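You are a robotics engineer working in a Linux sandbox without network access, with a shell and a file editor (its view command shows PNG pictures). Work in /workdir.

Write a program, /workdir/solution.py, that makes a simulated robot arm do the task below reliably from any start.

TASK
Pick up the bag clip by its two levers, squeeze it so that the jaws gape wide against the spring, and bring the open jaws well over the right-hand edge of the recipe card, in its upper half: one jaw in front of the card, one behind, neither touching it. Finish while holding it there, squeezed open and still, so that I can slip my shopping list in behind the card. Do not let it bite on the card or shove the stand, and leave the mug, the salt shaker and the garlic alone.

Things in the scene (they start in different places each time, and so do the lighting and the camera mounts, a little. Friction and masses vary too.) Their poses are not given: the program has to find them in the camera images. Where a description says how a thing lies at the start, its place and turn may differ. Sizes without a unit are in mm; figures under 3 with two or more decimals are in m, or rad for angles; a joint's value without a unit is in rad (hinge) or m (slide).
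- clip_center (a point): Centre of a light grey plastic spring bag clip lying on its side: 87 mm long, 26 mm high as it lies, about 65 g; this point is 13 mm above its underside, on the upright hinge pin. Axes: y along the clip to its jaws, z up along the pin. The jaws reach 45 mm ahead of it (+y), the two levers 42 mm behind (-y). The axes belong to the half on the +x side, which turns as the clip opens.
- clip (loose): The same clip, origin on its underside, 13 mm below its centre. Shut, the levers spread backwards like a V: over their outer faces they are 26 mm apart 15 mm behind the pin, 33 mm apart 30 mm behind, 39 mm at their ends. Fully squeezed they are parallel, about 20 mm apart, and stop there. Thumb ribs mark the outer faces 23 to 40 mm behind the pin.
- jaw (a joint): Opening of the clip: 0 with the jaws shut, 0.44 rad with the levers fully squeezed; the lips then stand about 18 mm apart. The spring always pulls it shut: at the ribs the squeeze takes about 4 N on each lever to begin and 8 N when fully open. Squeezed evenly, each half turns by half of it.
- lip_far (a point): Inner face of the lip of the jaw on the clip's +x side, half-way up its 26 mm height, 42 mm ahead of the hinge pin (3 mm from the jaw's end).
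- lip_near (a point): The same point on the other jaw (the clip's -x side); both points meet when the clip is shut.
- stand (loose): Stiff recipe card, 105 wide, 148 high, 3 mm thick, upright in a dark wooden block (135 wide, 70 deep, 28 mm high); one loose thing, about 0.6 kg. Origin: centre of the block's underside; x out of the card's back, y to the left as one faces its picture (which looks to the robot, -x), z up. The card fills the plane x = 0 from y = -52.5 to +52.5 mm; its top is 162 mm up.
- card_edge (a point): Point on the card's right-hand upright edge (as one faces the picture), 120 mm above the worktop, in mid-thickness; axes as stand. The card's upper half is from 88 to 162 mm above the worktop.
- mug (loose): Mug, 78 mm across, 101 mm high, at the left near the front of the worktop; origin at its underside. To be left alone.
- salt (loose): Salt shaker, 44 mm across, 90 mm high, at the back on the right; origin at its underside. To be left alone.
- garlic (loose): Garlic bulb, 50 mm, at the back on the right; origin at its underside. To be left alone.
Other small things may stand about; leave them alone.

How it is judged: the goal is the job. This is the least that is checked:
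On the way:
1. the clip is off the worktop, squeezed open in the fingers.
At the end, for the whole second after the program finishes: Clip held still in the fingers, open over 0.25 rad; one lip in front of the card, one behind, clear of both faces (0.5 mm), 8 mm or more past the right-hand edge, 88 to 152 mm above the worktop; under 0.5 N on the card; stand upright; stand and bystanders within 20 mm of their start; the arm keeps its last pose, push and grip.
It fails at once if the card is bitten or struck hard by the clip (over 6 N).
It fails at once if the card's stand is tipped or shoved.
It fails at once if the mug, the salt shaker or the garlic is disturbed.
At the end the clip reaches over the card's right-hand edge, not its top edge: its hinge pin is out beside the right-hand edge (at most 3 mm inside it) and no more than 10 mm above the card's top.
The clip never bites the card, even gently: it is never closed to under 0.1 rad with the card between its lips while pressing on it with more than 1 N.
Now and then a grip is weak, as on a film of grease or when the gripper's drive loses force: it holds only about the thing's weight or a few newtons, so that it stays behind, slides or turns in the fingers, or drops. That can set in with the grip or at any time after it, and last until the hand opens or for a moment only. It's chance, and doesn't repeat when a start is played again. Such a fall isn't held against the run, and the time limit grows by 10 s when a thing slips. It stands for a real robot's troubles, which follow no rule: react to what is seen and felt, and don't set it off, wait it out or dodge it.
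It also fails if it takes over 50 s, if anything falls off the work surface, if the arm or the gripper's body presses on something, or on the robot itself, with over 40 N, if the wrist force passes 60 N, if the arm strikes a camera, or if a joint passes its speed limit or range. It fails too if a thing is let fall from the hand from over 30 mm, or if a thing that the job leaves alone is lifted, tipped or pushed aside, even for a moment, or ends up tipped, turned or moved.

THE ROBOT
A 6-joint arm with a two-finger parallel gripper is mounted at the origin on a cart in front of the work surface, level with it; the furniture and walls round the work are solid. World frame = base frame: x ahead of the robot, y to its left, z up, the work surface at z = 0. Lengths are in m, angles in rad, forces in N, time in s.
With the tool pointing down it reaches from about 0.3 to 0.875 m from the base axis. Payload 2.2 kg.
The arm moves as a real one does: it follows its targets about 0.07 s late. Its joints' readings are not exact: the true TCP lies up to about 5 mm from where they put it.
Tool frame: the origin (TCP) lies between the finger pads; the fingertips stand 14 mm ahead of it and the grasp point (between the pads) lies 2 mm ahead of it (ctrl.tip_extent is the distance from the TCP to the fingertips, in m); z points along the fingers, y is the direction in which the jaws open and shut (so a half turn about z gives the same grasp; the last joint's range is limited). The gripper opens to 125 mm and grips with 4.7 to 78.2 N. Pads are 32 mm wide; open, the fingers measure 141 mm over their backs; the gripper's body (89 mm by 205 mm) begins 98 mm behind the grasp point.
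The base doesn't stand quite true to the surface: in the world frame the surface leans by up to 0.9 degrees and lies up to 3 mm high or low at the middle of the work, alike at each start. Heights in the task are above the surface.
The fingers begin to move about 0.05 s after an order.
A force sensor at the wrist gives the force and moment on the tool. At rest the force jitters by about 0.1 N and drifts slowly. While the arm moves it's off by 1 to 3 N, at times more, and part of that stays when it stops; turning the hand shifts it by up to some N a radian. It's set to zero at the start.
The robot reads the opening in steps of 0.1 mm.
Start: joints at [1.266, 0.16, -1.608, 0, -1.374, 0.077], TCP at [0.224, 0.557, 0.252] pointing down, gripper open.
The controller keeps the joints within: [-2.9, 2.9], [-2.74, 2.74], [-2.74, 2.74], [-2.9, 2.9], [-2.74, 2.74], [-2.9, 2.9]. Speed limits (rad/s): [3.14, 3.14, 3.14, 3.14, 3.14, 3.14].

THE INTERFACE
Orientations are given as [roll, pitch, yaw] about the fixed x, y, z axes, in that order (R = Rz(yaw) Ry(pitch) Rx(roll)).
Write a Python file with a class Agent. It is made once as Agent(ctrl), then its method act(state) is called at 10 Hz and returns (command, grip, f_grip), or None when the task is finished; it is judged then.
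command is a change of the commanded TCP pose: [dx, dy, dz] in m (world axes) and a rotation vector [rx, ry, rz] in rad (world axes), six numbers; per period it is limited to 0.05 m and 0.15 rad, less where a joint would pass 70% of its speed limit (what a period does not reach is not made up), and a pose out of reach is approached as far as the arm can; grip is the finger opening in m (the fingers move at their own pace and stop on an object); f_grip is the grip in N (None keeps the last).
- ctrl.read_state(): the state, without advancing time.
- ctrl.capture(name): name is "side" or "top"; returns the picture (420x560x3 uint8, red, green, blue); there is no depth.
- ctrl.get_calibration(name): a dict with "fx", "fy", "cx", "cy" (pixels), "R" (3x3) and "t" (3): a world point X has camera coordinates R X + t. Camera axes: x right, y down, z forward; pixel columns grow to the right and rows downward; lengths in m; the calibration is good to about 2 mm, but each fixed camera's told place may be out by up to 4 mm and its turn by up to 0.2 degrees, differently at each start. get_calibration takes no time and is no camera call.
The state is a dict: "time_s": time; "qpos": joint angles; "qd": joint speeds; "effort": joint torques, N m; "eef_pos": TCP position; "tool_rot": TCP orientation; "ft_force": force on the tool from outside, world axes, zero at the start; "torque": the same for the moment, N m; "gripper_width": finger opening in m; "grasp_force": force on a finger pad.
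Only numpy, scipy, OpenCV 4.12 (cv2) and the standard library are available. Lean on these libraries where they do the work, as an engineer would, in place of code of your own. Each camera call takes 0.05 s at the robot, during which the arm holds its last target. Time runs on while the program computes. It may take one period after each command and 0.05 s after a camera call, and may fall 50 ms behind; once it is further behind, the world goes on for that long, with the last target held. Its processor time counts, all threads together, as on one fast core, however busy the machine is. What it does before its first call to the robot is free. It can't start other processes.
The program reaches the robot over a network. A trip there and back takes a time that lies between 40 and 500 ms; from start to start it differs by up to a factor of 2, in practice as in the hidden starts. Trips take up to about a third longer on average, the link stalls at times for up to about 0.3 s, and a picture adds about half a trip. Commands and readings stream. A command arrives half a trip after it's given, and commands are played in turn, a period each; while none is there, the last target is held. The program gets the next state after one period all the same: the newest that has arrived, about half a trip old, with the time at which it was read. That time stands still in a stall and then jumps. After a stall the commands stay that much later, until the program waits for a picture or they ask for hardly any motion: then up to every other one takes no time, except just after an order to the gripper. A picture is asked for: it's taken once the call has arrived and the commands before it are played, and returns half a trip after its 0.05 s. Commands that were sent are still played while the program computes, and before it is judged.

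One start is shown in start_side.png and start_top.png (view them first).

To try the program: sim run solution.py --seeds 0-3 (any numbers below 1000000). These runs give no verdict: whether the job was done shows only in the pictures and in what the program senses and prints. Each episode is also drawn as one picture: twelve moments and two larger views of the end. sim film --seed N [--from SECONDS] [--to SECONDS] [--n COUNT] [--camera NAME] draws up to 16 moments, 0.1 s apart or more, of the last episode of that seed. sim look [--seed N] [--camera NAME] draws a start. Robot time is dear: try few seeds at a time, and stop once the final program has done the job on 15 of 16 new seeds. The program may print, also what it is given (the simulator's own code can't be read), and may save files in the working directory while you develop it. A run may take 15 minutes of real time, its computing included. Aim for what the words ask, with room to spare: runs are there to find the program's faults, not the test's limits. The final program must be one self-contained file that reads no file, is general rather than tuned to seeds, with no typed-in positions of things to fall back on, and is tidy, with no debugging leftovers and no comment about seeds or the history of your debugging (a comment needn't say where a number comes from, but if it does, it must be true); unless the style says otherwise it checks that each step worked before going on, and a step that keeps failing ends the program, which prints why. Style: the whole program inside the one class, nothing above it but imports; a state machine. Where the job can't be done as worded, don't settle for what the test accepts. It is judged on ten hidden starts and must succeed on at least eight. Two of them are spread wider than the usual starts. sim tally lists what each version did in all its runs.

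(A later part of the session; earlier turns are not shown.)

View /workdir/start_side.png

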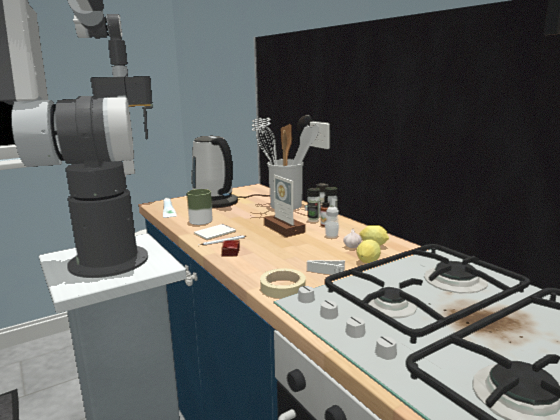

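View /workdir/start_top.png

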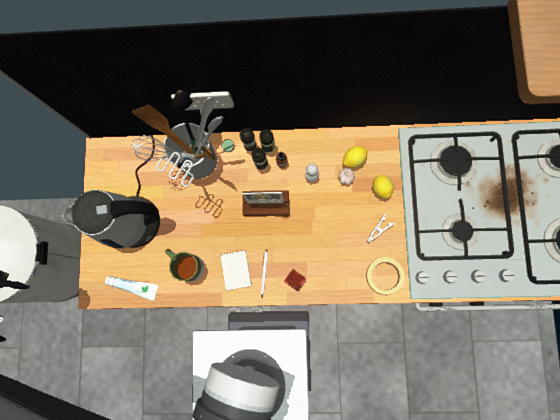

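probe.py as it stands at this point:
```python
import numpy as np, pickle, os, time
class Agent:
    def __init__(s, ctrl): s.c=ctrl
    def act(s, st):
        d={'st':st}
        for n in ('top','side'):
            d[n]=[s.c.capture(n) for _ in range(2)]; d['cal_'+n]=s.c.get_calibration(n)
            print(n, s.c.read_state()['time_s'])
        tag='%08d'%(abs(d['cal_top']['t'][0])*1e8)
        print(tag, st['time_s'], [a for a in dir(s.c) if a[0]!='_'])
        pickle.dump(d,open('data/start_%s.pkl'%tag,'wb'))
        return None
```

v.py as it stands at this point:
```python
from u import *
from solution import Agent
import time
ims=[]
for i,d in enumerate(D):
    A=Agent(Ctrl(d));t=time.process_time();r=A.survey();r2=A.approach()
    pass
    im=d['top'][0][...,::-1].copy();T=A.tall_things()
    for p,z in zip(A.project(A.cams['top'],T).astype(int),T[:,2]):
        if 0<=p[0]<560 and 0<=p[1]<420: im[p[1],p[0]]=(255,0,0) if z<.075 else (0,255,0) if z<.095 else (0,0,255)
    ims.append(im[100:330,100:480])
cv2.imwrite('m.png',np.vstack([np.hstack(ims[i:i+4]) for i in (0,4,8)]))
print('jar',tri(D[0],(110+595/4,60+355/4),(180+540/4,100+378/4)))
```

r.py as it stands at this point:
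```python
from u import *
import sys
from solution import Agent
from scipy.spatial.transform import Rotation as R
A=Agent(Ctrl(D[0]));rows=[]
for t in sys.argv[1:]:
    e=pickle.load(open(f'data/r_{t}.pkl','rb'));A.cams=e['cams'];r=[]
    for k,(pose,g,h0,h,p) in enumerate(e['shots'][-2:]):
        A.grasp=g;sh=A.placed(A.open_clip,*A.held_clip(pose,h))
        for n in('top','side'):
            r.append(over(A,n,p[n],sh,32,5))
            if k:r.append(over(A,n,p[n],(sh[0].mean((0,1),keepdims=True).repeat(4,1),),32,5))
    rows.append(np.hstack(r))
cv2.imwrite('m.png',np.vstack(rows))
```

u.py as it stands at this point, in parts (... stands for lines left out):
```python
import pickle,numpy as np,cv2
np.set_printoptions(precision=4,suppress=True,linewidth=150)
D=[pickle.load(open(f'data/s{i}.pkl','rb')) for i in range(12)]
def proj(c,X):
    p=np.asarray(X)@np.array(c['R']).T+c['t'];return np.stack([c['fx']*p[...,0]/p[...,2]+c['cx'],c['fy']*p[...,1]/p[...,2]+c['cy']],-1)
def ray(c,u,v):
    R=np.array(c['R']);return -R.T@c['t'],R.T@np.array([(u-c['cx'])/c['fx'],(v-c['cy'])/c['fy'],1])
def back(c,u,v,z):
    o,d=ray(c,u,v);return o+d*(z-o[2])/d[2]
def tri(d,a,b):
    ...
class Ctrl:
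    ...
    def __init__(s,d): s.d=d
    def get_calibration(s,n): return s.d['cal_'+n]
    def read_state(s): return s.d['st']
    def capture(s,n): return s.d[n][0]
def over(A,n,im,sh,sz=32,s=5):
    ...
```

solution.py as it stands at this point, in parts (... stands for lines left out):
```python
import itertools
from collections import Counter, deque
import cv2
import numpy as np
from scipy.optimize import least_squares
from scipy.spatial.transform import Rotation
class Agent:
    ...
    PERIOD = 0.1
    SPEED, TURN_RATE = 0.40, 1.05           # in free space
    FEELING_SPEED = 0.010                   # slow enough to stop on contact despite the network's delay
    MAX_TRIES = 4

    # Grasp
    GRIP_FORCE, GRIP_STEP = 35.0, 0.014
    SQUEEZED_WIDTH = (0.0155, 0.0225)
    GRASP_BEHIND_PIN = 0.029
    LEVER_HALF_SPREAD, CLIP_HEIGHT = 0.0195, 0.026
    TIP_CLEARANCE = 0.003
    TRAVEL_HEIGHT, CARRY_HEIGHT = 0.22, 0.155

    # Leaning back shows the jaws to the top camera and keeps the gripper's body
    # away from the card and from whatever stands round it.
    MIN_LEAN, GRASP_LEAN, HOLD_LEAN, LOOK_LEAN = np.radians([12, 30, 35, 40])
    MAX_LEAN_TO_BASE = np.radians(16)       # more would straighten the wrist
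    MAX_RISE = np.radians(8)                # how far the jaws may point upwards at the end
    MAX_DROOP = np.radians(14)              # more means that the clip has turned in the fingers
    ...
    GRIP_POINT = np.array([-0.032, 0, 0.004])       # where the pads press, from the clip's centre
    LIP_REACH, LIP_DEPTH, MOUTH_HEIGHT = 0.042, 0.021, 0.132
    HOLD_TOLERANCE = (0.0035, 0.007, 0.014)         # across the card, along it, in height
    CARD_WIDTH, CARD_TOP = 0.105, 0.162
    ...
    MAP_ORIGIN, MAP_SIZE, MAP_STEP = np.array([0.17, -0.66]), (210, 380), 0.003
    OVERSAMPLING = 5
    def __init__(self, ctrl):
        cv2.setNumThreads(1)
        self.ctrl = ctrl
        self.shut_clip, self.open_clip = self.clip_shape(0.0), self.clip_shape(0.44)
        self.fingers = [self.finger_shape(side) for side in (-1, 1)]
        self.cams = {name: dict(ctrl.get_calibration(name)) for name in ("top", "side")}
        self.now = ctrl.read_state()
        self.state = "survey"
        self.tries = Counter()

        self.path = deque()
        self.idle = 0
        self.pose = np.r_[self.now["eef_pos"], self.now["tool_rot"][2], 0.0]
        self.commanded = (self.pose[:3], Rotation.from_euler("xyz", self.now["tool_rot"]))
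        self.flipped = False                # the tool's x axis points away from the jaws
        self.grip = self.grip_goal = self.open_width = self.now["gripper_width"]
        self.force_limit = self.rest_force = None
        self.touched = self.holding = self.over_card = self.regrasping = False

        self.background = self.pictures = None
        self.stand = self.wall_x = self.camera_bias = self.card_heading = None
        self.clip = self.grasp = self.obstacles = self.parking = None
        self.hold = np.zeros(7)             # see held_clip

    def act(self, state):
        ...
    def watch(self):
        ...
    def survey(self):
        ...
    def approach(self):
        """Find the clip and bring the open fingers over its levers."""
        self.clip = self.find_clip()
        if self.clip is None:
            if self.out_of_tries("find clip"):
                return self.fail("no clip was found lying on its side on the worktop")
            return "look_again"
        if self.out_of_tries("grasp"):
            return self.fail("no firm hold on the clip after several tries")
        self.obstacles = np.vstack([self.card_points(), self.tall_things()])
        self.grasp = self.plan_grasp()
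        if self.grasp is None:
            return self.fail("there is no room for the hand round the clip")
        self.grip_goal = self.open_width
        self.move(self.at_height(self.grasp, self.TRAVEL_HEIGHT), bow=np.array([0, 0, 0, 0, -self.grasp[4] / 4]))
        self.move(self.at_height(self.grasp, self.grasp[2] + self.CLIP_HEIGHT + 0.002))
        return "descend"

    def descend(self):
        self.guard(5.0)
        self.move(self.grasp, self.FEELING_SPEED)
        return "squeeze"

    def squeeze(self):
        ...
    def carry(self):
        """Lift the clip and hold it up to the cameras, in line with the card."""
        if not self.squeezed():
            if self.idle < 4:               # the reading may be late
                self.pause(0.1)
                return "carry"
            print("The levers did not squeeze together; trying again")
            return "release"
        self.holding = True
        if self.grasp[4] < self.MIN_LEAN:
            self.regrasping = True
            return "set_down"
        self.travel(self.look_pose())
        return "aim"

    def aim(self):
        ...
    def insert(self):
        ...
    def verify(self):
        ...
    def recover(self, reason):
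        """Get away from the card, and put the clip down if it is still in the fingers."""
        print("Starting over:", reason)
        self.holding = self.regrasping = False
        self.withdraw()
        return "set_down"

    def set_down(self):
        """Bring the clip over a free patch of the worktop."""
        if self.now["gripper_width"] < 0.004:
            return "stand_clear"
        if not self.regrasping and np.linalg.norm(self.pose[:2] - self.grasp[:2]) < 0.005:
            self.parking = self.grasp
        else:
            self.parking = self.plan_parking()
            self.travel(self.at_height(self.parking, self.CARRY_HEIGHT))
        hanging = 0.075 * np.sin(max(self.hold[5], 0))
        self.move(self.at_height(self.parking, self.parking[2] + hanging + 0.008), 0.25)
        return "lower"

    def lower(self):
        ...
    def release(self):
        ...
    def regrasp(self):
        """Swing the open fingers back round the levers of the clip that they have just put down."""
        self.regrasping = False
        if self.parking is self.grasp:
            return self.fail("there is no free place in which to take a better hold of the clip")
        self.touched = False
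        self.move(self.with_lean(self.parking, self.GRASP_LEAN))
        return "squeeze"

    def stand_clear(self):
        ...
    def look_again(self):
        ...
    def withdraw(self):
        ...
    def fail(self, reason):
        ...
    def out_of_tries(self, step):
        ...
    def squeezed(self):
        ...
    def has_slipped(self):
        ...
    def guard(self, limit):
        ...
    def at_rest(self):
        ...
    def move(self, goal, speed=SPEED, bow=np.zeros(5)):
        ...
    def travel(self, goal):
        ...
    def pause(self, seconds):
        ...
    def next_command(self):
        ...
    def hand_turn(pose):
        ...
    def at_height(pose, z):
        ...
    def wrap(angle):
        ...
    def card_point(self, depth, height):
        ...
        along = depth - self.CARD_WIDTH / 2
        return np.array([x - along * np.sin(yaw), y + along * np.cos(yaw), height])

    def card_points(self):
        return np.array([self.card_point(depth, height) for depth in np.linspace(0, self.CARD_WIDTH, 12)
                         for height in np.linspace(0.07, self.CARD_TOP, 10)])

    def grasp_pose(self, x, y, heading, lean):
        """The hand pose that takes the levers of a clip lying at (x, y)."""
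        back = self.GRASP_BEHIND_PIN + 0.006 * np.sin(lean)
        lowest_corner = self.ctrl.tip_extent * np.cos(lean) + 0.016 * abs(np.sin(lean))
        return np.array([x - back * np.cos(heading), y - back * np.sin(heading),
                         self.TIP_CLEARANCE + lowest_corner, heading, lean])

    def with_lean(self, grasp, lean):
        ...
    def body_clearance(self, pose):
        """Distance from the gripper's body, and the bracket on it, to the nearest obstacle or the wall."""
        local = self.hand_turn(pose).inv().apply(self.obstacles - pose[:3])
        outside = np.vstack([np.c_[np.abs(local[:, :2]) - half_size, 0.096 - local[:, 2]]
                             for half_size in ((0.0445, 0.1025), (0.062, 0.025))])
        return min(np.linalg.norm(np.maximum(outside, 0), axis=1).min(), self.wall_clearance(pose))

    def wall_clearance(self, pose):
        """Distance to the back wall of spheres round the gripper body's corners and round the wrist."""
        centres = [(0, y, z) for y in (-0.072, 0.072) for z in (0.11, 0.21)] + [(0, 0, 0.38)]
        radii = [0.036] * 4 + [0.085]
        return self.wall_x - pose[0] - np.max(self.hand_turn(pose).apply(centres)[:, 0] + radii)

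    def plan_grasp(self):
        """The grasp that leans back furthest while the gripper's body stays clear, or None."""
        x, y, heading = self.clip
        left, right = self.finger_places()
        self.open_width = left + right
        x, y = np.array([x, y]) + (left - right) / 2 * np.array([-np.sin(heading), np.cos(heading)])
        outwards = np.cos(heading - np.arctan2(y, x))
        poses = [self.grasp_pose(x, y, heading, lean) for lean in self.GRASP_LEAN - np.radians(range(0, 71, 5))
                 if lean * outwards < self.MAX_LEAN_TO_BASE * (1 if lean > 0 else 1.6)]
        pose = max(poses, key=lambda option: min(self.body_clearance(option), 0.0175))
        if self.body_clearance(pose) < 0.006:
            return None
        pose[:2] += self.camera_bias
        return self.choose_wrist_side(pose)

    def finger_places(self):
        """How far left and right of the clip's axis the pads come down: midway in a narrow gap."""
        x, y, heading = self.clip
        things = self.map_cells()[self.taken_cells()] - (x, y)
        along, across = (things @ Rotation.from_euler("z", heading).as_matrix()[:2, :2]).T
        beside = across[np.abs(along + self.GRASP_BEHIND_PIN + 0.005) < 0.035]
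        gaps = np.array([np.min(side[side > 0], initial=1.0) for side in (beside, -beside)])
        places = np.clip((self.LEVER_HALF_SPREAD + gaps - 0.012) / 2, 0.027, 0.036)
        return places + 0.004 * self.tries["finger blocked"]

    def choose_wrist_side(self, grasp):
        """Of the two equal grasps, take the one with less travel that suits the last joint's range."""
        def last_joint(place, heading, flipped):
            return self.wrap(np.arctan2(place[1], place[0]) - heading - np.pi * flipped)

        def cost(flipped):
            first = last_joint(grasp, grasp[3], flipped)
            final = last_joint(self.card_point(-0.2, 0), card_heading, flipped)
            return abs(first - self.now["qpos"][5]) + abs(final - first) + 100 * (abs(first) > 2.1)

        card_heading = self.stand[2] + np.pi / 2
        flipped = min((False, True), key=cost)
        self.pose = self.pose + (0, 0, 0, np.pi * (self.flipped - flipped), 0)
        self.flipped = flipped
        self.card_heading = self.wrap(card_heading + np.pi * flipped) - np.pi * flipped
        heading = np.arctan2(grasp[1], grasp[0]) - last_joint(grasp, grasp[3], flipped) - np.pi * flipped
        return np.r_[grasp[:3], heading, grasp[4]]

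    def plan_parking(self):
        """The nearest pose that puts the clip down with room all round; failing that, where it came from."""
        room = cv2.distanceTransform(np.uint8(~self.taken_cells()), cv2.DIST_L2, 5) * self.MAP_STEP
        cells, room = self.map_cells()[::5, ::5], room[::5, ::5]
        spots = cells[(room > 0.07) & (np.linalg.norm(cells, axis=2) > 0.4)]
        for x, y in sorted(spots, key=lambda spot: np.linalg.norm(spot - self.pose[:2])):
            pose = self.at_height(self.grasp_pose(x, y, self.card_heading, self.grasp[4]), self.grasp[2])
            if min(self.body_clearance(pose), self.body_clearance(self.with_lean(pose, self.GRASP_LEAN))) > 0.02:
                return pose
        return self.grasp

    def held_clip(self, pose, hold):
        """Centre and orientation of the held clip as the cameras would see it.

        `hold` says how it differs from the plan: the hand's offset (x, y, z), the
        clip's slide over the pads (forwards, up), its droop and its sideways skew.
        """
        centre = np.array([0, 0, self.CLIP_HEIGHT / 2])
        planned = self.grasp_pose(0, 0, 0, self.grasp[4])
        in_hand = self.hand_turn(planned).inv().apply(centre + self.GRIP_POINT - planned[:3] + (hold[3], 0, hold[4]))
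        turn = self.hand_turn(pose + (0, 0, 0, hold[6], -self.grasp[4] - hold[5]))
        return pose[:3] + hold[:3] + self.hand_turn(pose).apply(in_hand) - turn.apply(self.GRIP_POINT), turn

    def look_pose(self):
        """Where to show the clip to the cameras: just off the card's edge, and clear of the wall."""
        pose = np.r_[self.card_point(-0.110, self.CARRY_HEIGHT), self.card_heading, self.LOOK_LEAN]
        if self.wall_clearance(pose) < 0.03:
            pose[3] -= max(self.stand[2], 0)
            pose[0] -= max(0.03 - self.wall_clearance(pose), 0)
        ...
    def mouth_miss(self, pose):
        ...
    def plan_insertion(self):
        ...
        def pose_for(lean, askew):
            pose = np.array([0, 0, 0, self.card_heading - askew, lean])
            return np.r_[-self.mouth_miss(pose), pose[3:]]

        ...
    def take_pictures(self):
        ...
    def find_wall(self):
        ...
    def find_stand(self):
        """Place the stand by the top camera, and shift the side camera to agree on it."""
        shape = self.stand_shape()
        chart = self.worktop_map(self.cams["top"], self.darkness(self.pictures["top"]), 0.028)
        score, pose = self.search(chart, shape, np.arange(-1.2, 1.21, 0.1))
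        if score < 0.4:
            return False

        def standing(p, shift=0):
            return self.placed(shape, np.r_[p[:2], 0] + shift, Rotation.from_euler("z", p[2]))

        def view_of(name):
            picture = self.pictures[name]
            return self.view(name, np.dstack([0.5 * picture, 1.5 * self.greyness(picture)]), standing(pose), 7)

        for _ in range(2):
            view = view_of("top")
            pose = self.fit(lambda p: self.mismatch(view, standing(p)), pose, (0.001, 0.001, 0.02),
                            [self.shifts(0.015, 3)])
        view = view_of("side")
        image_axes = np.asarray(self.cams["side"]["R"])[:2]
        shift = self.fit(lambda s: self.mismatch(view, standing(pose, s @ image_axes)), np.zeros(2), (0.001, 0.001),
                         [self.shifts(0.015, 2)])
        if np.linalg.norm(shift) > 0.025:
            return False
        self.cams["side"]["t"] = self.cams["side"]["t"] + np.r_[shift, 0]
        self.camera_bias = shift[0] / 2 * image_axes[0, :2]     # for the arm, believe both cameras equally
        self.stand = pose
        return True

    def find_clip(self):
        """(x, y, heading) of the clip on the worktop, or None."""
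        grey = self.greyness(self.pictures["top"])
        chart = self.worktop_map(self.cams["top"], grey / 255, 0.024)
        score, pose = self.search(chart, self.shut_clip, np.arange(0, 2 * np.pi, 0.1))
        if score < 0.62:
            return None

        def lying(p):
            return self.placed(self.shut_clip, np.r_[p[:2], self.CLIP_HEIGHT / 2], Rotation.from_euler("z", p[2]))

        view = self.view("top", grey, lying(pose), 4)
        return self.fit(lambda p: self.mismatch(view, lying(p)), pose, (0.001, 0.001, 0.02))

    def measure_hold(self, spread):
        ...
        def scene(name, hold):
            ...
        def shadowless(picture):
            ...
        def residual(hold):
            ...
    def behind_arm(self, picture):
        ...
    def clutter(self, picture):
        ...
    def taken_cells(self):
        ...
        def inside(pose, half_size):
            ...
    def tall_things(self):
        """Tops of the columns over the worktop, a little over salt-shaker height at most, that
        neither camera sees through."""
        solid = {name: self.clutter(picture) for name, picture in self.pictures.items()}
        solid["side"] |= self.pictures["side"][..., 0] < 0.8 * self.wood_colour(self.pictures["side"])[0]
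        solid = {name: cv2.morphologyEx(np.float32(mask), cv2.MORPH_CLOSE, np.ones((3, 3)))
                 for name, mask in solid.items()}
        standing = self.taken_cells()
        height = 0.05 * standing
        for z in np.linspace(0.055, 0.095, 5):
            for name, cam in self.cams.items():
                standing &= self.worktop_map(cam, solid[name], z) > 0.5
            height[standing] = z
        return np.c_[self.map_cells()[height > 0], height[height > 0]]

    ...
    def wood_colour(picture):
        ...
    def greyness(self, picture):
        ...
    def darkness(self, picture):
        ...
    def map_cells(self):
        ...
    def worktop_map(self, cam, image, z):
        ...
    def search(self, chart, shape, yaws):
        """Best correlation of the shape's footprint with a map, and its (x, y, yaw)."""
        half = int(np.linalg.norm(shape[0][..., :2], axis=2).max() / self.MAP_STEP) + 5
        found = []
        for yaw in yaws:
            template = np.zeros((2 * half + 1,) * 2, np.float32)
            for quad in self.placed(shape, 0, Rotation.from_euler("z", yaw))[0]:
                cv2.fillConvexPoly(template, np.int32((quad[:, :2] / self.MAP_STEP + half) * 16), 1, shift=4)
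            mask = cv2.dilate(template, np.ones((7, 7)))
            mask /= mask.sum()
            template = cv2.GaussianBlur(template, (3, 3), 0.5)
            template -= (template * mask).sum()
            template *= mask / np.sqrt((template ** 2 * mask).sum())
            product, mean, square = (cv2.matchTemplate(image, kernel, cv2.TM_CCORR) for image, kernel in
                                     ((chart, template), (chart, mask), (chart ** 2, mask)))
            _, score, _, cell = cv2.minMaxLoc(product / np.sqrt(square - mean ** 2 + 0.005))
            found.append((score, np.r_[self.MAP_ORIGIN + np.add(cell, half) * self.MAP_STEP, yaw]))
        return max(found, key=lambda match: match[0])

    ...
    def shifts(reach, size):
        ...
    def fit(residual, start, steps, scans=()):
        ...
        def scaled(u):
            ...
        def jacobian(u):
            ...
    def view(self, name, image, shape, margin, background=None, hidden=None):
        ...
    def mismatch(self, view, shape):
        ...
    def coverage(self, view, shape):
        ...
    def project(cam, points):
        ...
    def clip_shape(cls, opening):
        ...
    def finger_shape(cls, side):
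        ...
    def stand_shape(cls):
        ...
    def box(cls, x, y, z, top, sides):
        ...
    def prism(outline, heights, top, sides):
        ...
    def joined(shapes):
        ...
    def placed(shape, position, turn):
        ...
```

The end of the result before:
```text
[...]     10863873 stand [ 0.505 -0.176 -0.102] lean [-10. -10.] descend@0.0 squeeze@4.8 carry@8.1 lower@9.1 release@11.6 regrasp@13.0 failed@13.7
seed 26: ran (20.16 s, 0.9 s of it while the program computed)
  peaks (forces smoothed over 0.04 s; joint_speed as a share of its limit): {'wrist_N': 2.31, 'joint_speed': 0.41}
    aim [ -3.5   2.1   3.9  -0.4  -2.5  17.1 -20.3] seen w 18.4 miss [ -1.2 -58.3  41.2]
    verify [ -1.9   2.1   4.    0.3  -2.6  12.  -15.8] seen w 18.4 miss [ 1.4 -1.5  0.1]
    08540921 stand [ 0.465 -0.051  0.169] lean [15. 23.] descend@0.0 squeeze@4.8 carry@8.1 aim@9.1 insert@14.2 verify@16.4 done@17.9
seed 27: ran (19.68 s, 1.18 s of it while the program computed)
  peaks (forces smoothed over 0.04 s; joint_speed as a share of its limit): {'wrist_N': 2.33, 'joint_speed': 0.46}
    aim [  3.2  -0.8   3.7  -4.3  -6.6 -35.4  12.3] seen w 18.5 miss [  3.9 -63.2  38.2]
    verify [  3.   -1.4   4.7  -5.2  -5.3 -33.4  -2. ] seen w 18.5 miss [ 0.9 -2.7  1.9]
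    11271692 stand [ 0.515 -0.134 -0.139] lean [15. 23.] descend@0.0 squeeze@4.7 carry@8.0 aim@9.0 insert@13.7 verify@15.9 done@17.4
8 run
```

```bash
cd /workdir; sed -i 's/range(2)/range(1)/; /print(n,/d' probe.py; sim run probe.py --seeds 23 >/dev/null; mv data/start_*.pkl data/s12.pkl
cat > c.py <<'E'
from u import *
import sys,glob
for t in sys.argv[1:]:
    e=pickle.load(open(f'data/r_{t}.pkl','rb'));n=len(glob.glob('data/s[0-9]*'))
    pickle.dump(dict(st=e['log'][0][1],cal_top=e['cams']['top'],cal_side=e['cams']['side'],**{k:[v.astype(np.uint8)] for k,v in e['bg'].items()}),open(f'data/s{n}.pkl','wb'))
E
python3 c.py 09483698 10863873 10512794 08775992 06785091 08540921 11271692
sed -i "s/for i in range(12)\]/for i in range(len(__import__('glob').glob('data\/s[0-9]*')))]/" u.py
python3 r.py 10512794 09483698; python3 - <<'E'
from u import *
from solution import Agent
r=[]
for i in (12,13,14):
    d=D[i];A=Agent(Ctrl(d));A.survey();A.approach();print(A.stand,A.clip,[round(A.body_clearance(A.grasp_pose(*A.clip,np.radians(l))),3) for l in range(40,-51,-10)])
    k=np.dstack([A.darkness(A.pictures['top'])*255]*3).astype(np.uint8)
    r.append(cv2.resize(np.vstack([d['top'][0][100:320,100:440,::-1],k[100:320,100:440]]),(640,828),interpolation=cv2.INTER_CUBIC))
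cv2.imwrite('m.png',np.vstack([np.hstack(r),cv2.imread('m.png')]))
e=pickle.load(open('data/r_10512794.pkl','rb'))
for s,st,p in e['log']:
    if 16.8<st['time_s']<21.6:print(s,'%.2f'%st['time_s'],st['eef_pos'],st['ft_force'].round(1),round(st['gripper_width']*1000,1),round(st['grasp_force'],1))
E
sim film --seed 21 --from 17 --to 22 --n 12
```

View /workdir/m.png

```text
Giving up: there is no room for the hand round the clip
[ 0.5386 -0.0039 -0.3148] [ 0.5054 -0.1315  2.9292] [np.float64(-0.124), np.float64(-0.07), np.float64(-0.011), np.float64(0.001), np.float64(0.0), np.float64(0.0), np.float64(0.0), np.float64(0.0), np.float64(0.005), np.float64(0.021)]
[ 0.3235  0.2035 -0.478 ] [ 0.4456 -0.3672  5.1458] [np.float64(0.015), np.float64(0.033), np.float64(0.049), np.float64(0.059), np.float64(0.05), np.float64(0.04), np.float64(0.032), np.float64(0.02), np.float64(0.007), np.float64(0.0)]
[ 0.5054 -0.1761 -0.1022] [ 0.3833 -0.2885  2.6299] [np.float64(0.007), np.float64(0.007), np.float64(0.007), np.float64(0.007), np.float64(0.007), np.float64(0.011), np.float64(0.003), np.float64(0.0), np.float64(0.0), np.float64(0.0)]
release 16.88 [ 0.4102 -0.1502  0.0276] [ 0.1  0.1 -0.6] 19.9 33.4
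release 16.99 [ 0.4105 -0.1502  0.0275] [ 0.1  0.2 -0.3] 19.9 33.4
release 17.10 [ 0.4107 -0.1503  0.0271] [ 0.6  0.4 -0.5] 19.9 33.4
release 17.20 [ 0.4105 -0.1502  0.026 ] [-0.   0.3 -0.2] 19.9 33.4
release 17.30 [ 0.4103 -0.1502  0.0248] [ 0.3  0.3 -0.7] 19.9 33.4
release 17.39 [ 0.4102 -0.1501  0.0237] [ 0.  -0.3 -0.4] 19.9 33.4
release 17.49 [ 0.4102 -0.1501  0.0227] [ 0.6  0.3 -1. ] 19.9 33.4
release 17.59 [ 0.4102 -0.1501  0.0217] [-0.1  0.2 -0.4] 19.9 33.4
release 17.69 [ 0.4102 -0.1501  0.0209] [ 0.5  0.2 -0.4] 19.9 33.4
regrasp 17.80 [ 0.4102 -0.15    0.0204] [0.1 0.7 0.9] 19.9 33.4
regrasp 17.89 [ 0.4102 -0.15    0.0203] [-0.4  1.   2.5] 19.9 33.4
regrasp 17.99 [ 0.4103 -0.15    0.0202] [-0.6  0.7  3.8] 19.9 33.4
regrasp 18.10 [ 0.4104 -0.15    0.0202] [-0.9  1.1  4.8] 19.9 33.4
regrasp 18.20 [ 0.4111 -0.1504  0.02  ] [0.5 0.  2.6] 26.0 4.0
regrasp 18.29 [ 0.4112 -0.1504  0.0199] [1.  0.8 2.2] 36.2 2.4
regrasp 18.40 [ 0.4101 -0.1501  0.0193] [-0.6  0.1  0.1] 50.7 0.0
squeeze 18.49 [ 0.4101 -0.1501  0.0192] [ 0.2 -0.3  0.4] 63.6 0.0
squeeze 18.60 [ 0.41   -0.15    0.0192] [0.2 0.4 0.1] 70.9 0.0
squeeze 18.70 [ 0.4101 -0.15    0.0192] [0.3 0.1 0.2] 71.8 0.0
squeeze 18.79 [ 0.4099 -0.1498  0.0188] [ 0.7 -0.2 -0.3] 71.9 0.0
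squeeze 18.90 [ 0.4088 -0.1488  0.0187] [-0.2  0.3 -0.4] 71.9 0.0
squeeze 18.99 [ 0.4098 -0.1495  0.0196] [1.  0.8 0.5] 71.9 0.0
squeeze 19.10 [ 0.4098 -0.1499  0.02  ] [ 0.7  0.4 -0.1] 71.9 0.0
squeeze 19.19 [ 0.4099 -0.1503  0.0206] [1.1 1.2 0.6] 71.9 0.0
squeeze 19.29 [ 0.4099 -0.1517  0.0208] [0.3 0.4 0.2] 71.9 0.0
squeeze 19.40 [ 0.4095 -0.153   0.0206] [ 0.2 -0.5  0.3] 71.9 0.0
squeeze 19.50 [ 0.4093 -0.1533  0.0206] [-0.1  0.1 -0.1] 71.9 0.0
squeeze 19.60 [ 0.4092 -0.153   0.0213] [-0.6  0.  -0. ] 71.9 0.0
squeeze 19.70 [ 0.4096 -0.1527  0.0221] [ 0.2 -0.4  0.2] 71.9 0.0
carry 19.78 [ 0.4101 -0.1522  0.0228] [0.5 0.1 0.4] 71.9 0.0
carry 19.90 [ 0.4098 -0.152   0.0228] [-0.   0.4  0.2] 71.9 0.0
carry 19.99 [ 0.4101 -0.1521  0.0231] [0.5 0.3 0.4] 71.9 0.0
carry 20.10 [ 0.41   -0.152   0.0231] [ 0.3  0.5 -0. ] 62.7 0.0
carry 20.20 [ 0.41   -0.1521  0.0232] [0.1 0.  0.3] 49.3 0.0
carry 20.28 [ 0.4099 -0.152   0.0232] [0.6 0.2 0.2] 37.7 3.5
carry 20.38 [ 0.4099 -0.1519  0.0232] [0.3 0.6 0.2] 23.8 7.8
carry 20.49 [ 0.4101 -0.152   0.0234] [0.  0.1 0.6] 19.3 33.8
carry 20.59 [ 0.4101 -0.152   0.0234] [0.  0.3 0.3] 19.3 33.8
carry 20.70 [ 0.4101 -0.152   0.0234] [0.1 0.4 0.5] 19.3 33.8
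aim 20.78 [ 0.4101 -0.152   0.0234] [-0.1  0.2  0.5] 19.3 33.8
aim 20.89 [ 0.4101 -0.152   0.0234] [-0.   0.1  0.2] 19.3 33.8
aim 21.00 [ 0.4101 -0.152   0.0234] [0.  0.2 0.2] 19.3 33.8
aim 21.10 [ 0.4098 -0.1517  0.0246] [ 0.2  0.4 -1. ] 19.3 33.8
aim 21.20 [ 0.4095 -0.1512  0.0304] [ 0.1  0.6 -1. ] 19.3 33.8
aim 21.29 [ 0.4095 -0.1515  0.0409] [ 0.1  1.  -1.2] 19.3 33.8
aim 21.40 [ 0.4098 -0.1519  0.0593] [-1.   0.7 -0.5] 19.3 33.8
aim 21.50 [ 0.4099 -0.1518  0.0814] [-0.7 -0.1 -1.3] 19.3 33.8
picture: /workdir/pics/part_0_21.png
```

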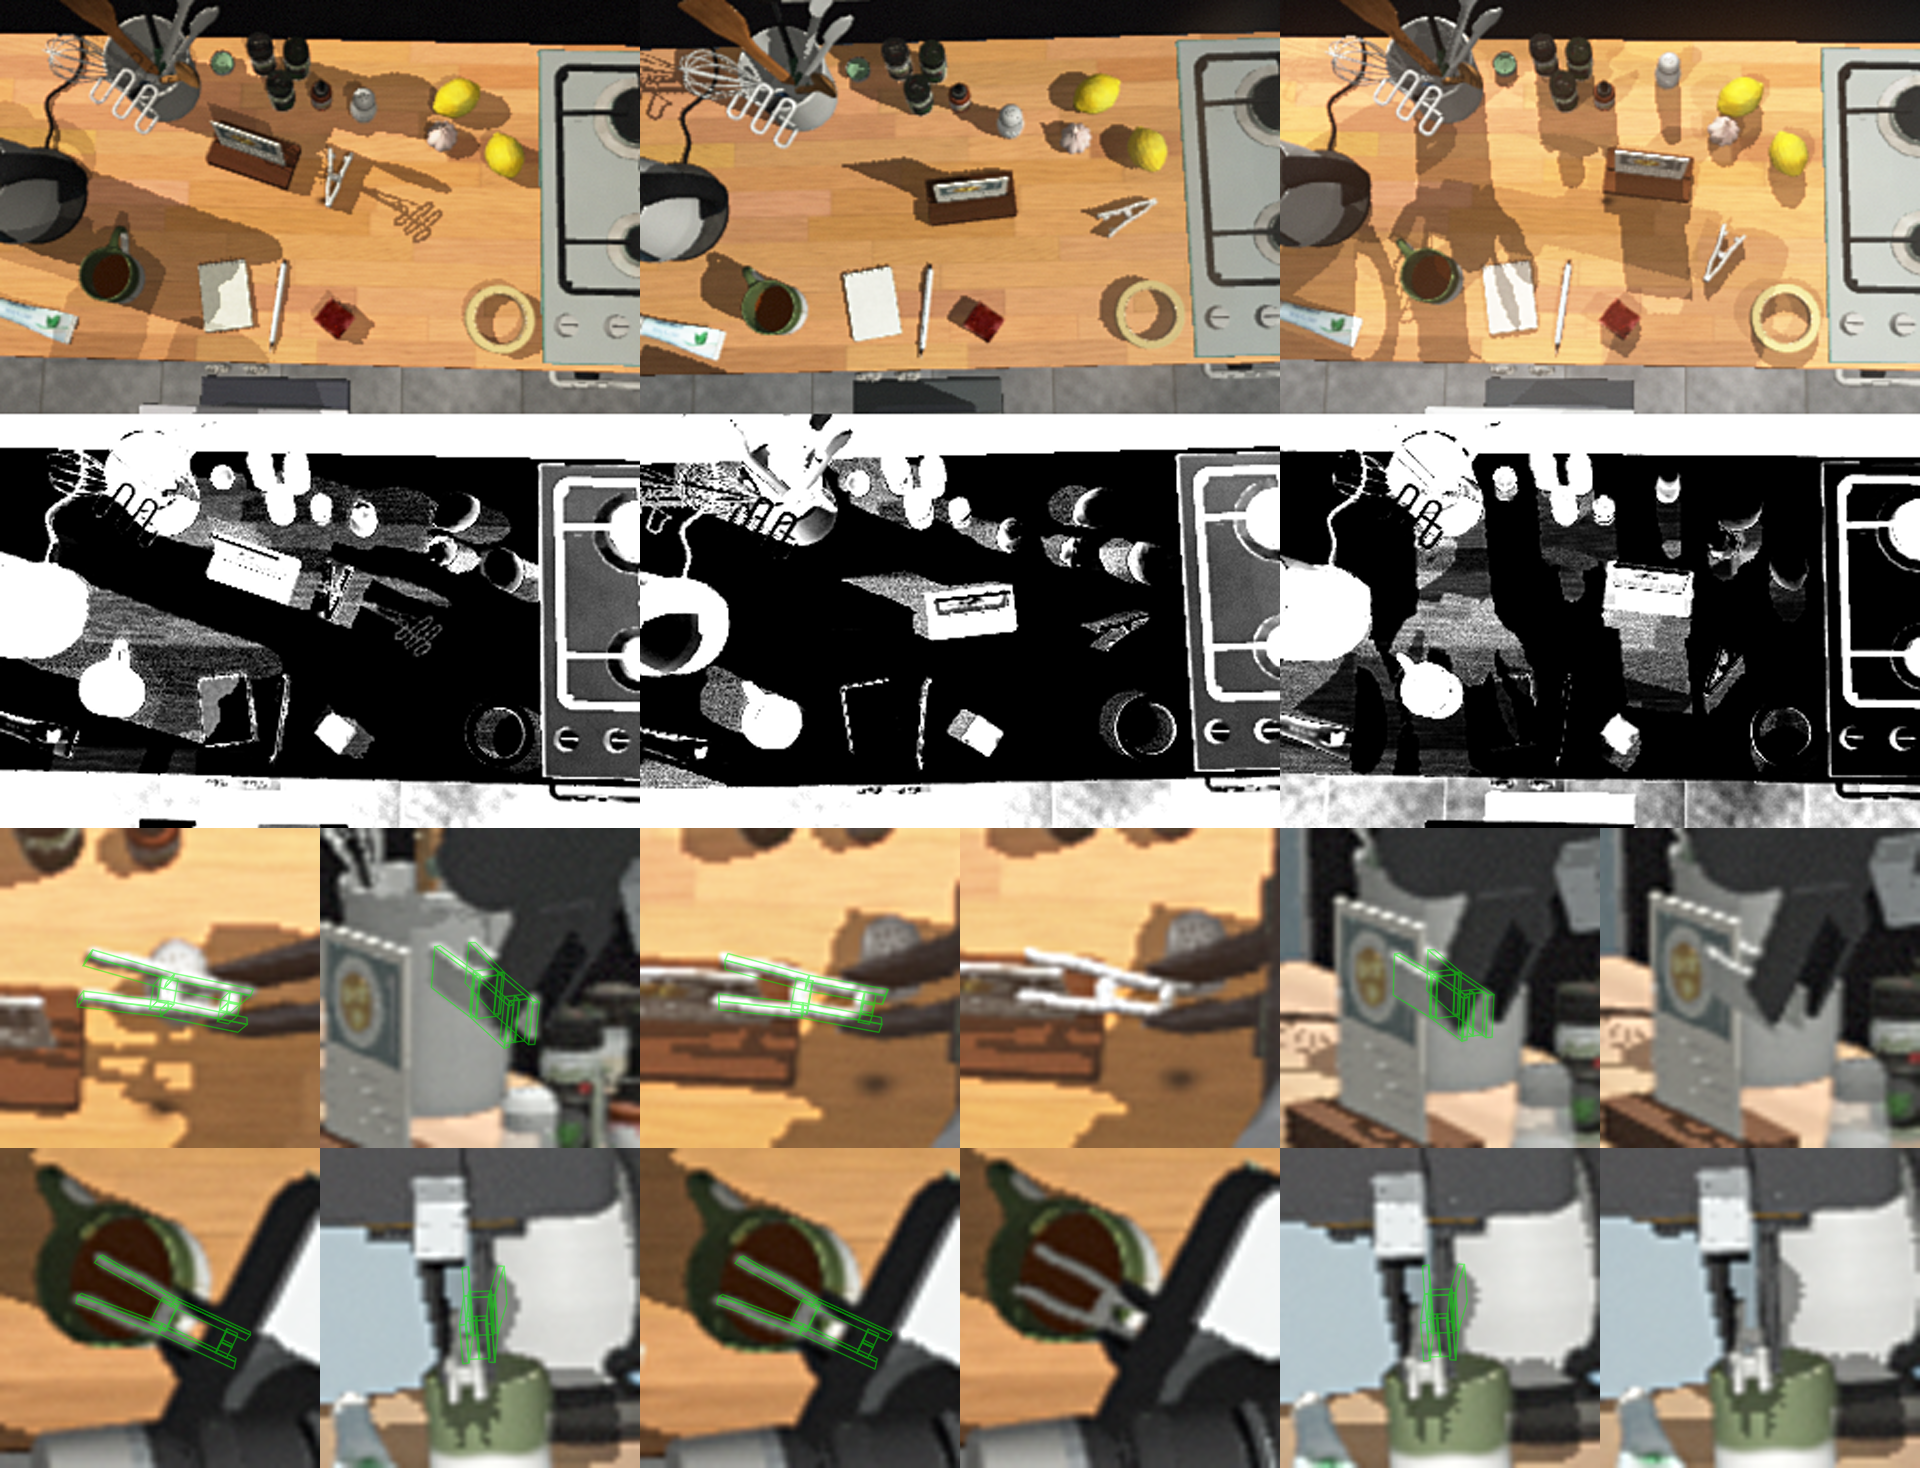

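```bash
cd /workdir; python3 - <<'E'
s=open('solution.py').read()
def rep(a,b):
    global s
    assert s.count(a)==1,a
    s=s.replace(a,b)
def between(a,b,new):
    global s
    i=s.index(a);j=s.index(b,i);s=s[:i]+new+s[j:]
rep("    GRASP_BEHIND_PIN = 0.029\n","    BEHIND_PIN = 0.026                      # where the levers are held\n    CRAMPED_BEHIND_PIN = (0.015, 0.004, -0.008)     # only for moving the clip into the clear\n")
between("    def grasp_pose(","    def wall_clearance",'''    def grasp_pose(self, clip, lean, behind_pin=BEHIND_PIN):
        """The hand pose that takes a clip lying at (x, y, heading)."""
        x, y, heading = clip
        lowest_corner = self.ctrl.tip_extent * np.cos(lean) + 0.016 * abs(np.sin(lean))
        return np.array([x - behind_pin * np.cos(heading), y - behind_pin * np.sin(heading),
                         self.TIP_CLEARANCE + lowest_corner, heading, lean])

    def last_joint(self, pose, flipped):
        """Roughly the last joint's angle; exactly so with the hand upright."""
        return self.wrap(np.arctan2(pose[1], pose[0]) - pose[3] - np.pi * flipped)

    def clearance(self, pose, flipped):
        """Room round the gripper's body, up to AMPLE_ROOM; none if the pose strains the arm."""
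        to_base = pose[4] * np.cos(pose[3] - np.arctan2(pose[1], pose[0]))
        wrist_radius = np.linalg.norm(pose[:2]) - self.WRIST * np.sin(to_base)
        if (to_base > self.MAX_LEAN_TO_BASE * (1 if pose[4] > 0 else 1.6) or wrist_radius < 0.24
                or abs(self.last_joint(pose, flipped)) > 2.1):
            return 0.0
        local = self.hand_turn(pose).inv().apply(self.obstacles - pose[:3])
        centre = (0.0135 if flipped else -0.0135, 0)        # a bracket sticks out on one side
        outside = np.c_[np.abs(local[:, :2] - centre) - (0.046, 0.1025), 0.096 - local[:, 2]]
        return min(np.linalg.norm(np.maximum(outside, 0), axis=1).min(), self.wall_clearance(pose), self.AMPLE_ROOM)

''')
rep("(0, 0, 0.38)]","(0, 0, self.WRIST)]")
rep("    TRAVEL_HEIGHT, CARRY","    AMPLE_ROOM = 0.0175\n    WRIST = 0.38                            # from the TCP\n    TRAVEL_HEIGHT, CARRY")
between("    def plan_grasp(","    def finger_places",'''    def plan_grasp(self):
        """Choose the grasp that leans back furthest while the gripper's body stays clear."""
        left, right = self.finger_places()
        heading = self.clip[2]
        clip = self.clip + (left - right) / 2 * np.array([-np.sin(heading), np.cos(heading), 0])
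        at_card = np.r_[self.card_point(-0.2, 0), self.stand[2] + np.pi / 2]

        def wrist_travel(flipped):
            first, final = self.last_joint(self.grasp_pose(clip, 0), flipped), self.last_joint(at_card, flipped)
            return abs(first - self.now["qpos"][5]) + abs(final - first)

        options = [(self.grasp_pose(clip, lean, behind_pin), flipped, behind_pin)
                   for behind_pin in (self.BEHIND_PIN, *self.CRAMPED_BEHIND_PIN)
                   for lean in self.GRASP_LEAN - np.radians(range(0, 71, 5))
                   for flipped in sorted((False, True), key=wrist_travel)]
        pose, flipped, behind_pin = max(options, key=lambda option: self.clearance(*option[:2]))
        if self.clearance(pose, flipped) < 0.006:
            return False

        # Unwrap the headings so that turning between them keeps the last joint in its range.
        pose[3] = np.arctan2(pose[1], pose[0]) - self.last_joint(pose, flipped) - np.pi * flipped
        self.card_heading = self.wrap(at_card[3] + np.pi * flipped) - np.pi * flipped
        self.pose = self.pose + (0, 0, 0, np.pi * (self.flipped - flipped), 0)
        self.grasp = pose + np.r_[self.camera_bias, 0, 0, 0]
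        self.flipped, self.behind_pin, self.open_width = flipped, behind_pin, left + right
        return True

''')
rep("self.GRASP_BEHIND_PIN + 0.005) < 0.035","self.BEHIND_PIN) < 0.035")
between("    def choose_wrist_side","    def held_clip",'''    def plan_parking(self):
        """Hand poses that put the clip down in a free place nearby and take it again well, or None."""
        room = cv2.distanceTransform(np.uint8(~self.taken_cells()), cv2.DIST_L2, 5) * self.MAP_STEP
        spots = self.map_cells()[::6, ::6].reshape(-1, 2)
        outline = [(x, side * y, 0) for side in (-1, 1)
                   for x, y in ((0.045, 0.012), (0.015, 0.02), (-0.012, 0.042), (-0.042, 0.042), (-0.045, 0.014))]
        places = []
        for heading in self.card_heading + np.arange(-3, 3.1, 0.5):
            points = spots[:, None] + Rotation.from_euler("z", heading).apply(outline)[:, :2]
            gaps = cv2.remap(room, np.float32((points - self.MAP_ORIGIN) / self.MAP_STEP), None, cv2.INTER_LINEAR)
            unwrapped = np.abs(np.arctan2(spots[:, 1], spots[:, 0]) - heading - np.pi * self.flipped) < np.pi
            places += [np.r_[spot, heading] for spot in spots[unwrapped & (gaps.min(axis=1) > 0.022)]]

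        def detour(place):
            turning = abs(place[2] - self.pose[3]) + 1.2 * abs(place[2] - self.card_heading)
            return np.linalg.norm(place[:2] - self.pose[:2]) + 0.1 * turning

        for place in sorted(places, key=detour):
            poses = (self.grasp_pose(place, self.grasp[4], self.behind_pin), self.grasp_pose(place, self.GRASP_LEAN))
            if all(self.clearance(pose, self.flipped) >= self.AMPLE_ROOM for pose in poses):
                return poses
        return None

''')
rep("self.grasp_pose(0, 0, 0, self.grasp[4])","self.grasp_pose((0, 0, 0), self.grasp[4], self.behind_pin)")
rep('''        self.grasp = self.plan_grasp()
        if self.grasp is None:''','''        if not self.plan_grasp():''')
rep('''        if self.grasp[4] < self.MIN_LEAN:
''','''        awkward = self.grasp[4] < self.MIN_LEAN or self.behind_pin != self.BEHIND_PIN
        if awkward and self.plan_parking():
''')
between("        if not self.regrasping and np","        hanging =",'''        carried_off = np.linalg.norm(self.pose[:2] - self.grasp[:2]) > 0.005
        self.parking = self.grasp
        if self.regrasping or carried_off:
            self.parking, self.next_grasp = self.plan_parking() or (self.grasp, None)
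            self.travel(self.at_height(self.parking, self.CARRY_HEIGHT))
''')
between("        self.regrasping = False\n        if self.parking is",'        return "squeeze"','''        self.regrasping = self.touched = False
        self.behind_pin = self.BEHIND_PIN
        self.move(self.next_grasp, 0.05, bow=np.array([0, 0, 0.001, 0, 0]))
''')
rep("self.obstacles = self.parking = None","self.behind_pin = self.obstacles = self.parking = self.next_grasp = None")
rep("self.card_heading - askew, lean]","self.card_heading - self.hold[6] - askew, lean]")
rep("        return np.c_[self.map_cells()[height > 0], height[height > 0]]","        columns = np.dstack([self.map_cells(), height])[::2, ::2]\n        return columns[columns[..., 2] > 0]")
rep("Roughly the last joint's angle; exactly so with the hand upright.","Roughly the last joint's angle.")
# stand
between("        score, pose = self.search(chart, shape","        def standing","\n")
between("        def view_of(name)",'        image_axes','''        def view_of(name, pose):
            return self.view(name, features[name], standing(pose), 7)

        def refined(pose):
            view = view_of("top", pose)
            return self.fit(lambda p: self.mismatch(view, standing(p)), pose, (0.001, 0.001, 0.02),
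                            [self.shifts(0.015, 3)])

        def likeness(pose):
            """Correlation of the card with what is grey, and of the block with what is dark."""
            view = view_of("top", pose)
            cover, seen = self.coverage(view, standing(pose))[view["near"]], view["seen"]
            card, block = cover[:, 3:] @ (2, 1, 0.7), cover[:, :3].sum(1)
            return min(np.corrcoef(card, seen[:, 3])[0, 1], -np.corrcoef(block, seen[:, 1])[0, 1])

        features = {name: np.dstack([0.5 * picture, 1.5 * self.greyness(picture)])
                    for name, picture in self.pictures.items()}
        matches = self.search(chart, shape, np.arange(-1.2, 1.21, 0.1), 4)
        pose = refined(max((refined(match) for _, match in matches), key=likeness))
        if likeness(pose) < 0.5:
            return False
        view = view_of("side", pose)
''')
rep("score, pose = self.search(chart, self.shut_clip, np.arange(0, 2 * np.pi, 0.1))","(score, pose), = self.search(chart, self.shut_clip, np.arange(0, 2 * np.pi, 0.1), 1)")
rep('''yaws):
        """Best correlation of the shape's footprint with a map, and its (x, y, yaw)."""''','''yaws, count):
        """The best separate matches of the shape's footprint on a map: (correlation, (x, y, yaw))."""''')
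rep("        found = []\n","        scores = []\n")
between("            _, score, _, cell = cv2.minMaxLoc","    # ------",'''            scores.append(product / np.sqrt(square - mean ** 2 + 0.005))
        best, best_yaw = np.max(scores, axis=0), yaws[np.argmax(scores, axis=0)]
        matches = []
        for _ in range(count):
            _, score, _, cell = cv2.minMaxLoc(best)
            matches.append((score, np.r_[self.MAP_ORIGIN + np.add(cell, half) * self.MAP_STEP, best_yaw[cell[::-1]]]))
            cv2.circle(best, cell, 10, -1, cv2.FILLED)
        return matches

''')
open('solution.py','w').write(s)
E
cat > v.py <<'E'
from u import *
import time
from scipy.spatial.transform import Rotation as R
src=open('solution.py').read().replace("            return min(np.corrcoef","            print('(%.2f %.2f)'%(np.corrcoef(card, seen[:, 3])[0, 1], -np.corrcoef(block, seen[:, 1])[0, 1]),end='')\n            return min(np.corrcoef").replace("        if score < 0.62","        print(' clip',[round(m[0],2) for m in self.search(chart, self.shut_clip, np.arange(0, 2 * np.pi, 0.1), 3)],end=' ')\n        if score < 0.62")
exec(src);ims=[]
for i,d in enumerate(D):
    A=Agent(Ctrl(d));t=time.process_time();r=A.survey();r2=A.approach();A.pose=A.grasp;t1=time.process_time();p=A.plan_parking()
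    print('\n  ',i,r2,A.stand,np.degrees(A.grasp[4]).round(),A.behind_pin,A.flipped,round(A.clearance(A.grasp,A.flipped),3),A.finger_places(),p and p[0].round(2),'%.2f %.2f'%(t1-t,time.process_time()-t1))
    ims.append(over(A,'top',d['top'][0],A.placed(A.stand_shape(),np.r_[A.stand[:2],0],R.from_euler('z',A.stand[2])),32,4))
ims+=[ims[0]*0]*(-len(ims)%7)
cv2.imwrite('m.png',np.vstack([np.hstack(ims[i:i+7]) for i in range(0,len(ims),7)]))
E
python3 v.py
```

View /workdir/m.png

```text
(0.93 0.86)(-0.19 0.66)(0.93 0.86)(0.28 0.44)(0.93 0.86) clip [0.83, 0.56, 0.55] 
   0 descend [ 0.5179 -0.0611 -0.3871] 10.0 0.026 False 0.018 [0.036 0.036] [ 0.48 -0.25  0.02  1.18  0.17] 2.81 0.05
(0.89 0.79)(0.89 0.79)(-0.30 0.32)(0.24 0.44)(0.89 0.79) clip [0.84, 0.55, 0.55] 
   1 descend [0.5027 0.1504 0.3603] 15.0 0.026 False 0.018 [0.036 0.036] [ 0.44 -0.31  0.02  1.43  0.26] 3.55 0.05
(0.94 0.85)(-0.17 0.71)(0.90 0.83)(0.94 0.84)(0.94 0.85) clip [0.83, 0.53, 0.52] 
   2 descend [ 0.4621  0.0044 -0.3264] 25.0 0.026 False 0.018 [0.036 0.036] [ 0.46 -0.3   0.02  0.74  0.44] 1.30 0.06
(0.95 0.86)(0.94 0.86)(0.63 0.13)(-0.11 0.22)(0.95 0.86) clip [0.86, 0.53, 0.53] 
   3 descend [ 0.4861 -0.0312 -0.3178] 20.0 0.026 True 0.018 [0.036 0.036] [ 0.47 -0.23  0.02 -5.03  0.35] 2.43 0.05
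(0.85 0.81)(-0.19 0.54)(0.27 0.43)(0.85 0.80)(0.85 0.81) clip [0.87, 0.52, 0.51] 
   4 descend [ 0.4935 -0.0341 -0.3398] 30.0 0.026 True 0.018 [0.036 0.036] [ 0.41 -0.34  0.02 -5.05  0.52] 2.44 0.06
(0.84 0.74)(-0.34 0.46)(0.84 0.74)(0.37 0.36)(0.84 0.74) clip [0.83, 0.56, 0.54] 
   5 descend [0.4842 0.0563 0.2946] 30.0 0.026 True 0.018 [0.036 0.036] [ 0.43 -0.29  0.02 -4.42  0.52] 2.49 0.05
(0.88 0.80)(-0.31 0.54)(0.11 0.08)(0.01 -0.31)(0.88 0.80) clip [0.86, 0.53, 0.52] 
   6 descend [0.4752 0.0875 0.0222] 10.0 0.026 True 0.018 [0.036 0.036] [ 0.46 -0.13  0.02 -4.69  0.17] 3.16 0.06
(0.85 0.83)(0.38 0.35)(0.86 0.83)(0.01 0.48)(0.86 0.83) clip [0.85, 0.55, 0.54] 
   7 descend [ 0.4588  0.0893 -0.2172] 25.0 0.026 False 0.017 [0.036 0.036] [ 0.4  -0.24  0.02  1.35  0.44] 3.75 0.05
(0.87 0.74)(0.87 0.74)(0.87 0.74)(-0.21 0.57)(0.87 0.74) clip [0.84, 0.55, 0.53] 
   8 descend [0.4867 0.0109 0.2294] 30.0 0.026 True 0.018 [0.036 0.036] [ 0.43 -0.31  0.02 -4.48  0.52] 2.01 0.05
(0.88 0.76)(-0.37 0.37)(-0.24 0.31)(-0.02 0.22)(0.88 0.76) clip [0.88, 0.56, 0.52] 
   9 descend [ 0.5435  0.0099 -0.2543] 20.0 0.026 False 0.018 [0.036  0.0315] [ 0.42 -0.31  0.02  1.32  0.35] 2.57 0.06
(0.92 0.91)(-0.26 0.51)(0.62 0.22)(0.92 0.91)(0.92 0.91) clip [0.86, 0.58, 0.56] 
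   10 descend [ 0.4654  0.0683 -0.1428] 30.0 0.026 True 0.018 [0.036 0.036] [ 0.45 -0.33  0.02 -4.86  0.52] 2.29 0.05
(0.95 0.70)(-0.19 0.46)(-0.24 0.42)(-0.26 0.28)(0.95 0.70) clip [0.82, 0.54, 0.54] 
   11 descend [ 0.4706 -0.083   0.0748] -10.0 0.026 True 0.018 [0.0322 0.036 ] [ 0.37 -0.22  0.02 -3.64 -0.17] 2.94 0.07
(0.95 0.65)(-0.10 0.58)(0.95 0.66)(0.60 0.42)(0.95 0.66) clip [0.85, 0.57, 0.54] 
   12 descend [ 0.5388 -0.0038 -0.3158] -25.0 -0.008 True 0.018 [0.036  0.0338] [ 0.42 -0.18  0.02 -5.03 -0.44] 1.88 0.09
(-0.14 0.62)(0.97 0.79)(-0.14 0.60)(0.30 0.30)(0.97 0.79) clip [0.79, 0.55, 0.55] 
   13 descend [ 0.4746 -0.1237  0.0916] 15.0 0.026 False 0.018 [0.036 0.036] [ 0.45 -0.32  0.02  1.16  0.26] 3.48 0.09
(0.92 0.69)(-0.09 0.51)(0.30 0.47)(-0.11 0.30)(0.92 0.69) clip [0.84, 0.57, 0.57] 
   14 descend [ 0.5054 -0.1761 -0.1022] 0.0 0.015 True 0.018 [0.027 0.027] [ 0.38 -0.29  0.02 -3.81  0.  ] 2.05 0.05
(0.85 0.73)(0.85 0.73)(-0.33 0.40)(0.35 0.24)(0.85 0.73) clip [0.84, 0.55, 0.52] 
   15 descend [ 0.5068  0.0051 -0.0244] 15.0 0.026 True 0.018 [0.036 0.036] [ 0.4  -0.16  0.02 -4.74  0.26] 2.18 0.05
(0.86 0.86)(-0.28 0.55)(0.86 0.86)(0.86 0.85)(0.86 0.86) clip [0.86, 0.53, 0.51] 
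   16 descend [ 0.4575  0.0052 -0.0702] 0.0 0.026 False 0.018 [0.0277 0.036 ] [ 0.51 -0.22  0.02  1.5   0.  ] 2.16 0.05
(0.76 0.70)(0.12 0.16)(-0.29 0.45)(0.35 0.43)(0.76 0.70) clip [0.82, 0.53, 0.51] 
   17 descend [ 0.5306 -0.0398  0.174 ] 0.0 0.026 True 0.018 [0.0294 0.0308] [ 0.5  -0.25  0.02 -4.54  0.  ] 2.94 0.05
(0.96 0.86)(-0.24 0.00)(0.33 0.28)(0.96 0.86)(0.96 0.86) clip [0.89, 0.55, 0.54] 
   18 descend [ 0.4651 -0.0506  0.1695] 15.0 0.026 False 0.018 [0.036 0.036] [ 0.36 -0.22  0.02  1.24  0.26] 2.82 0.06
(0.89 0.75)(0.89 0.75)(0.01 0.29)(0.43 0.37)(0.89 0.75) clip [0.8, 0.55, 0.54] 
   19 descend [ 0.5151 -0.1344 -0.1393] 15.0 0.026 False 0.018 [0.036 0.036] [ 0.35 -0.22  0.02  1.43  0.26] 2.86 0.07
```

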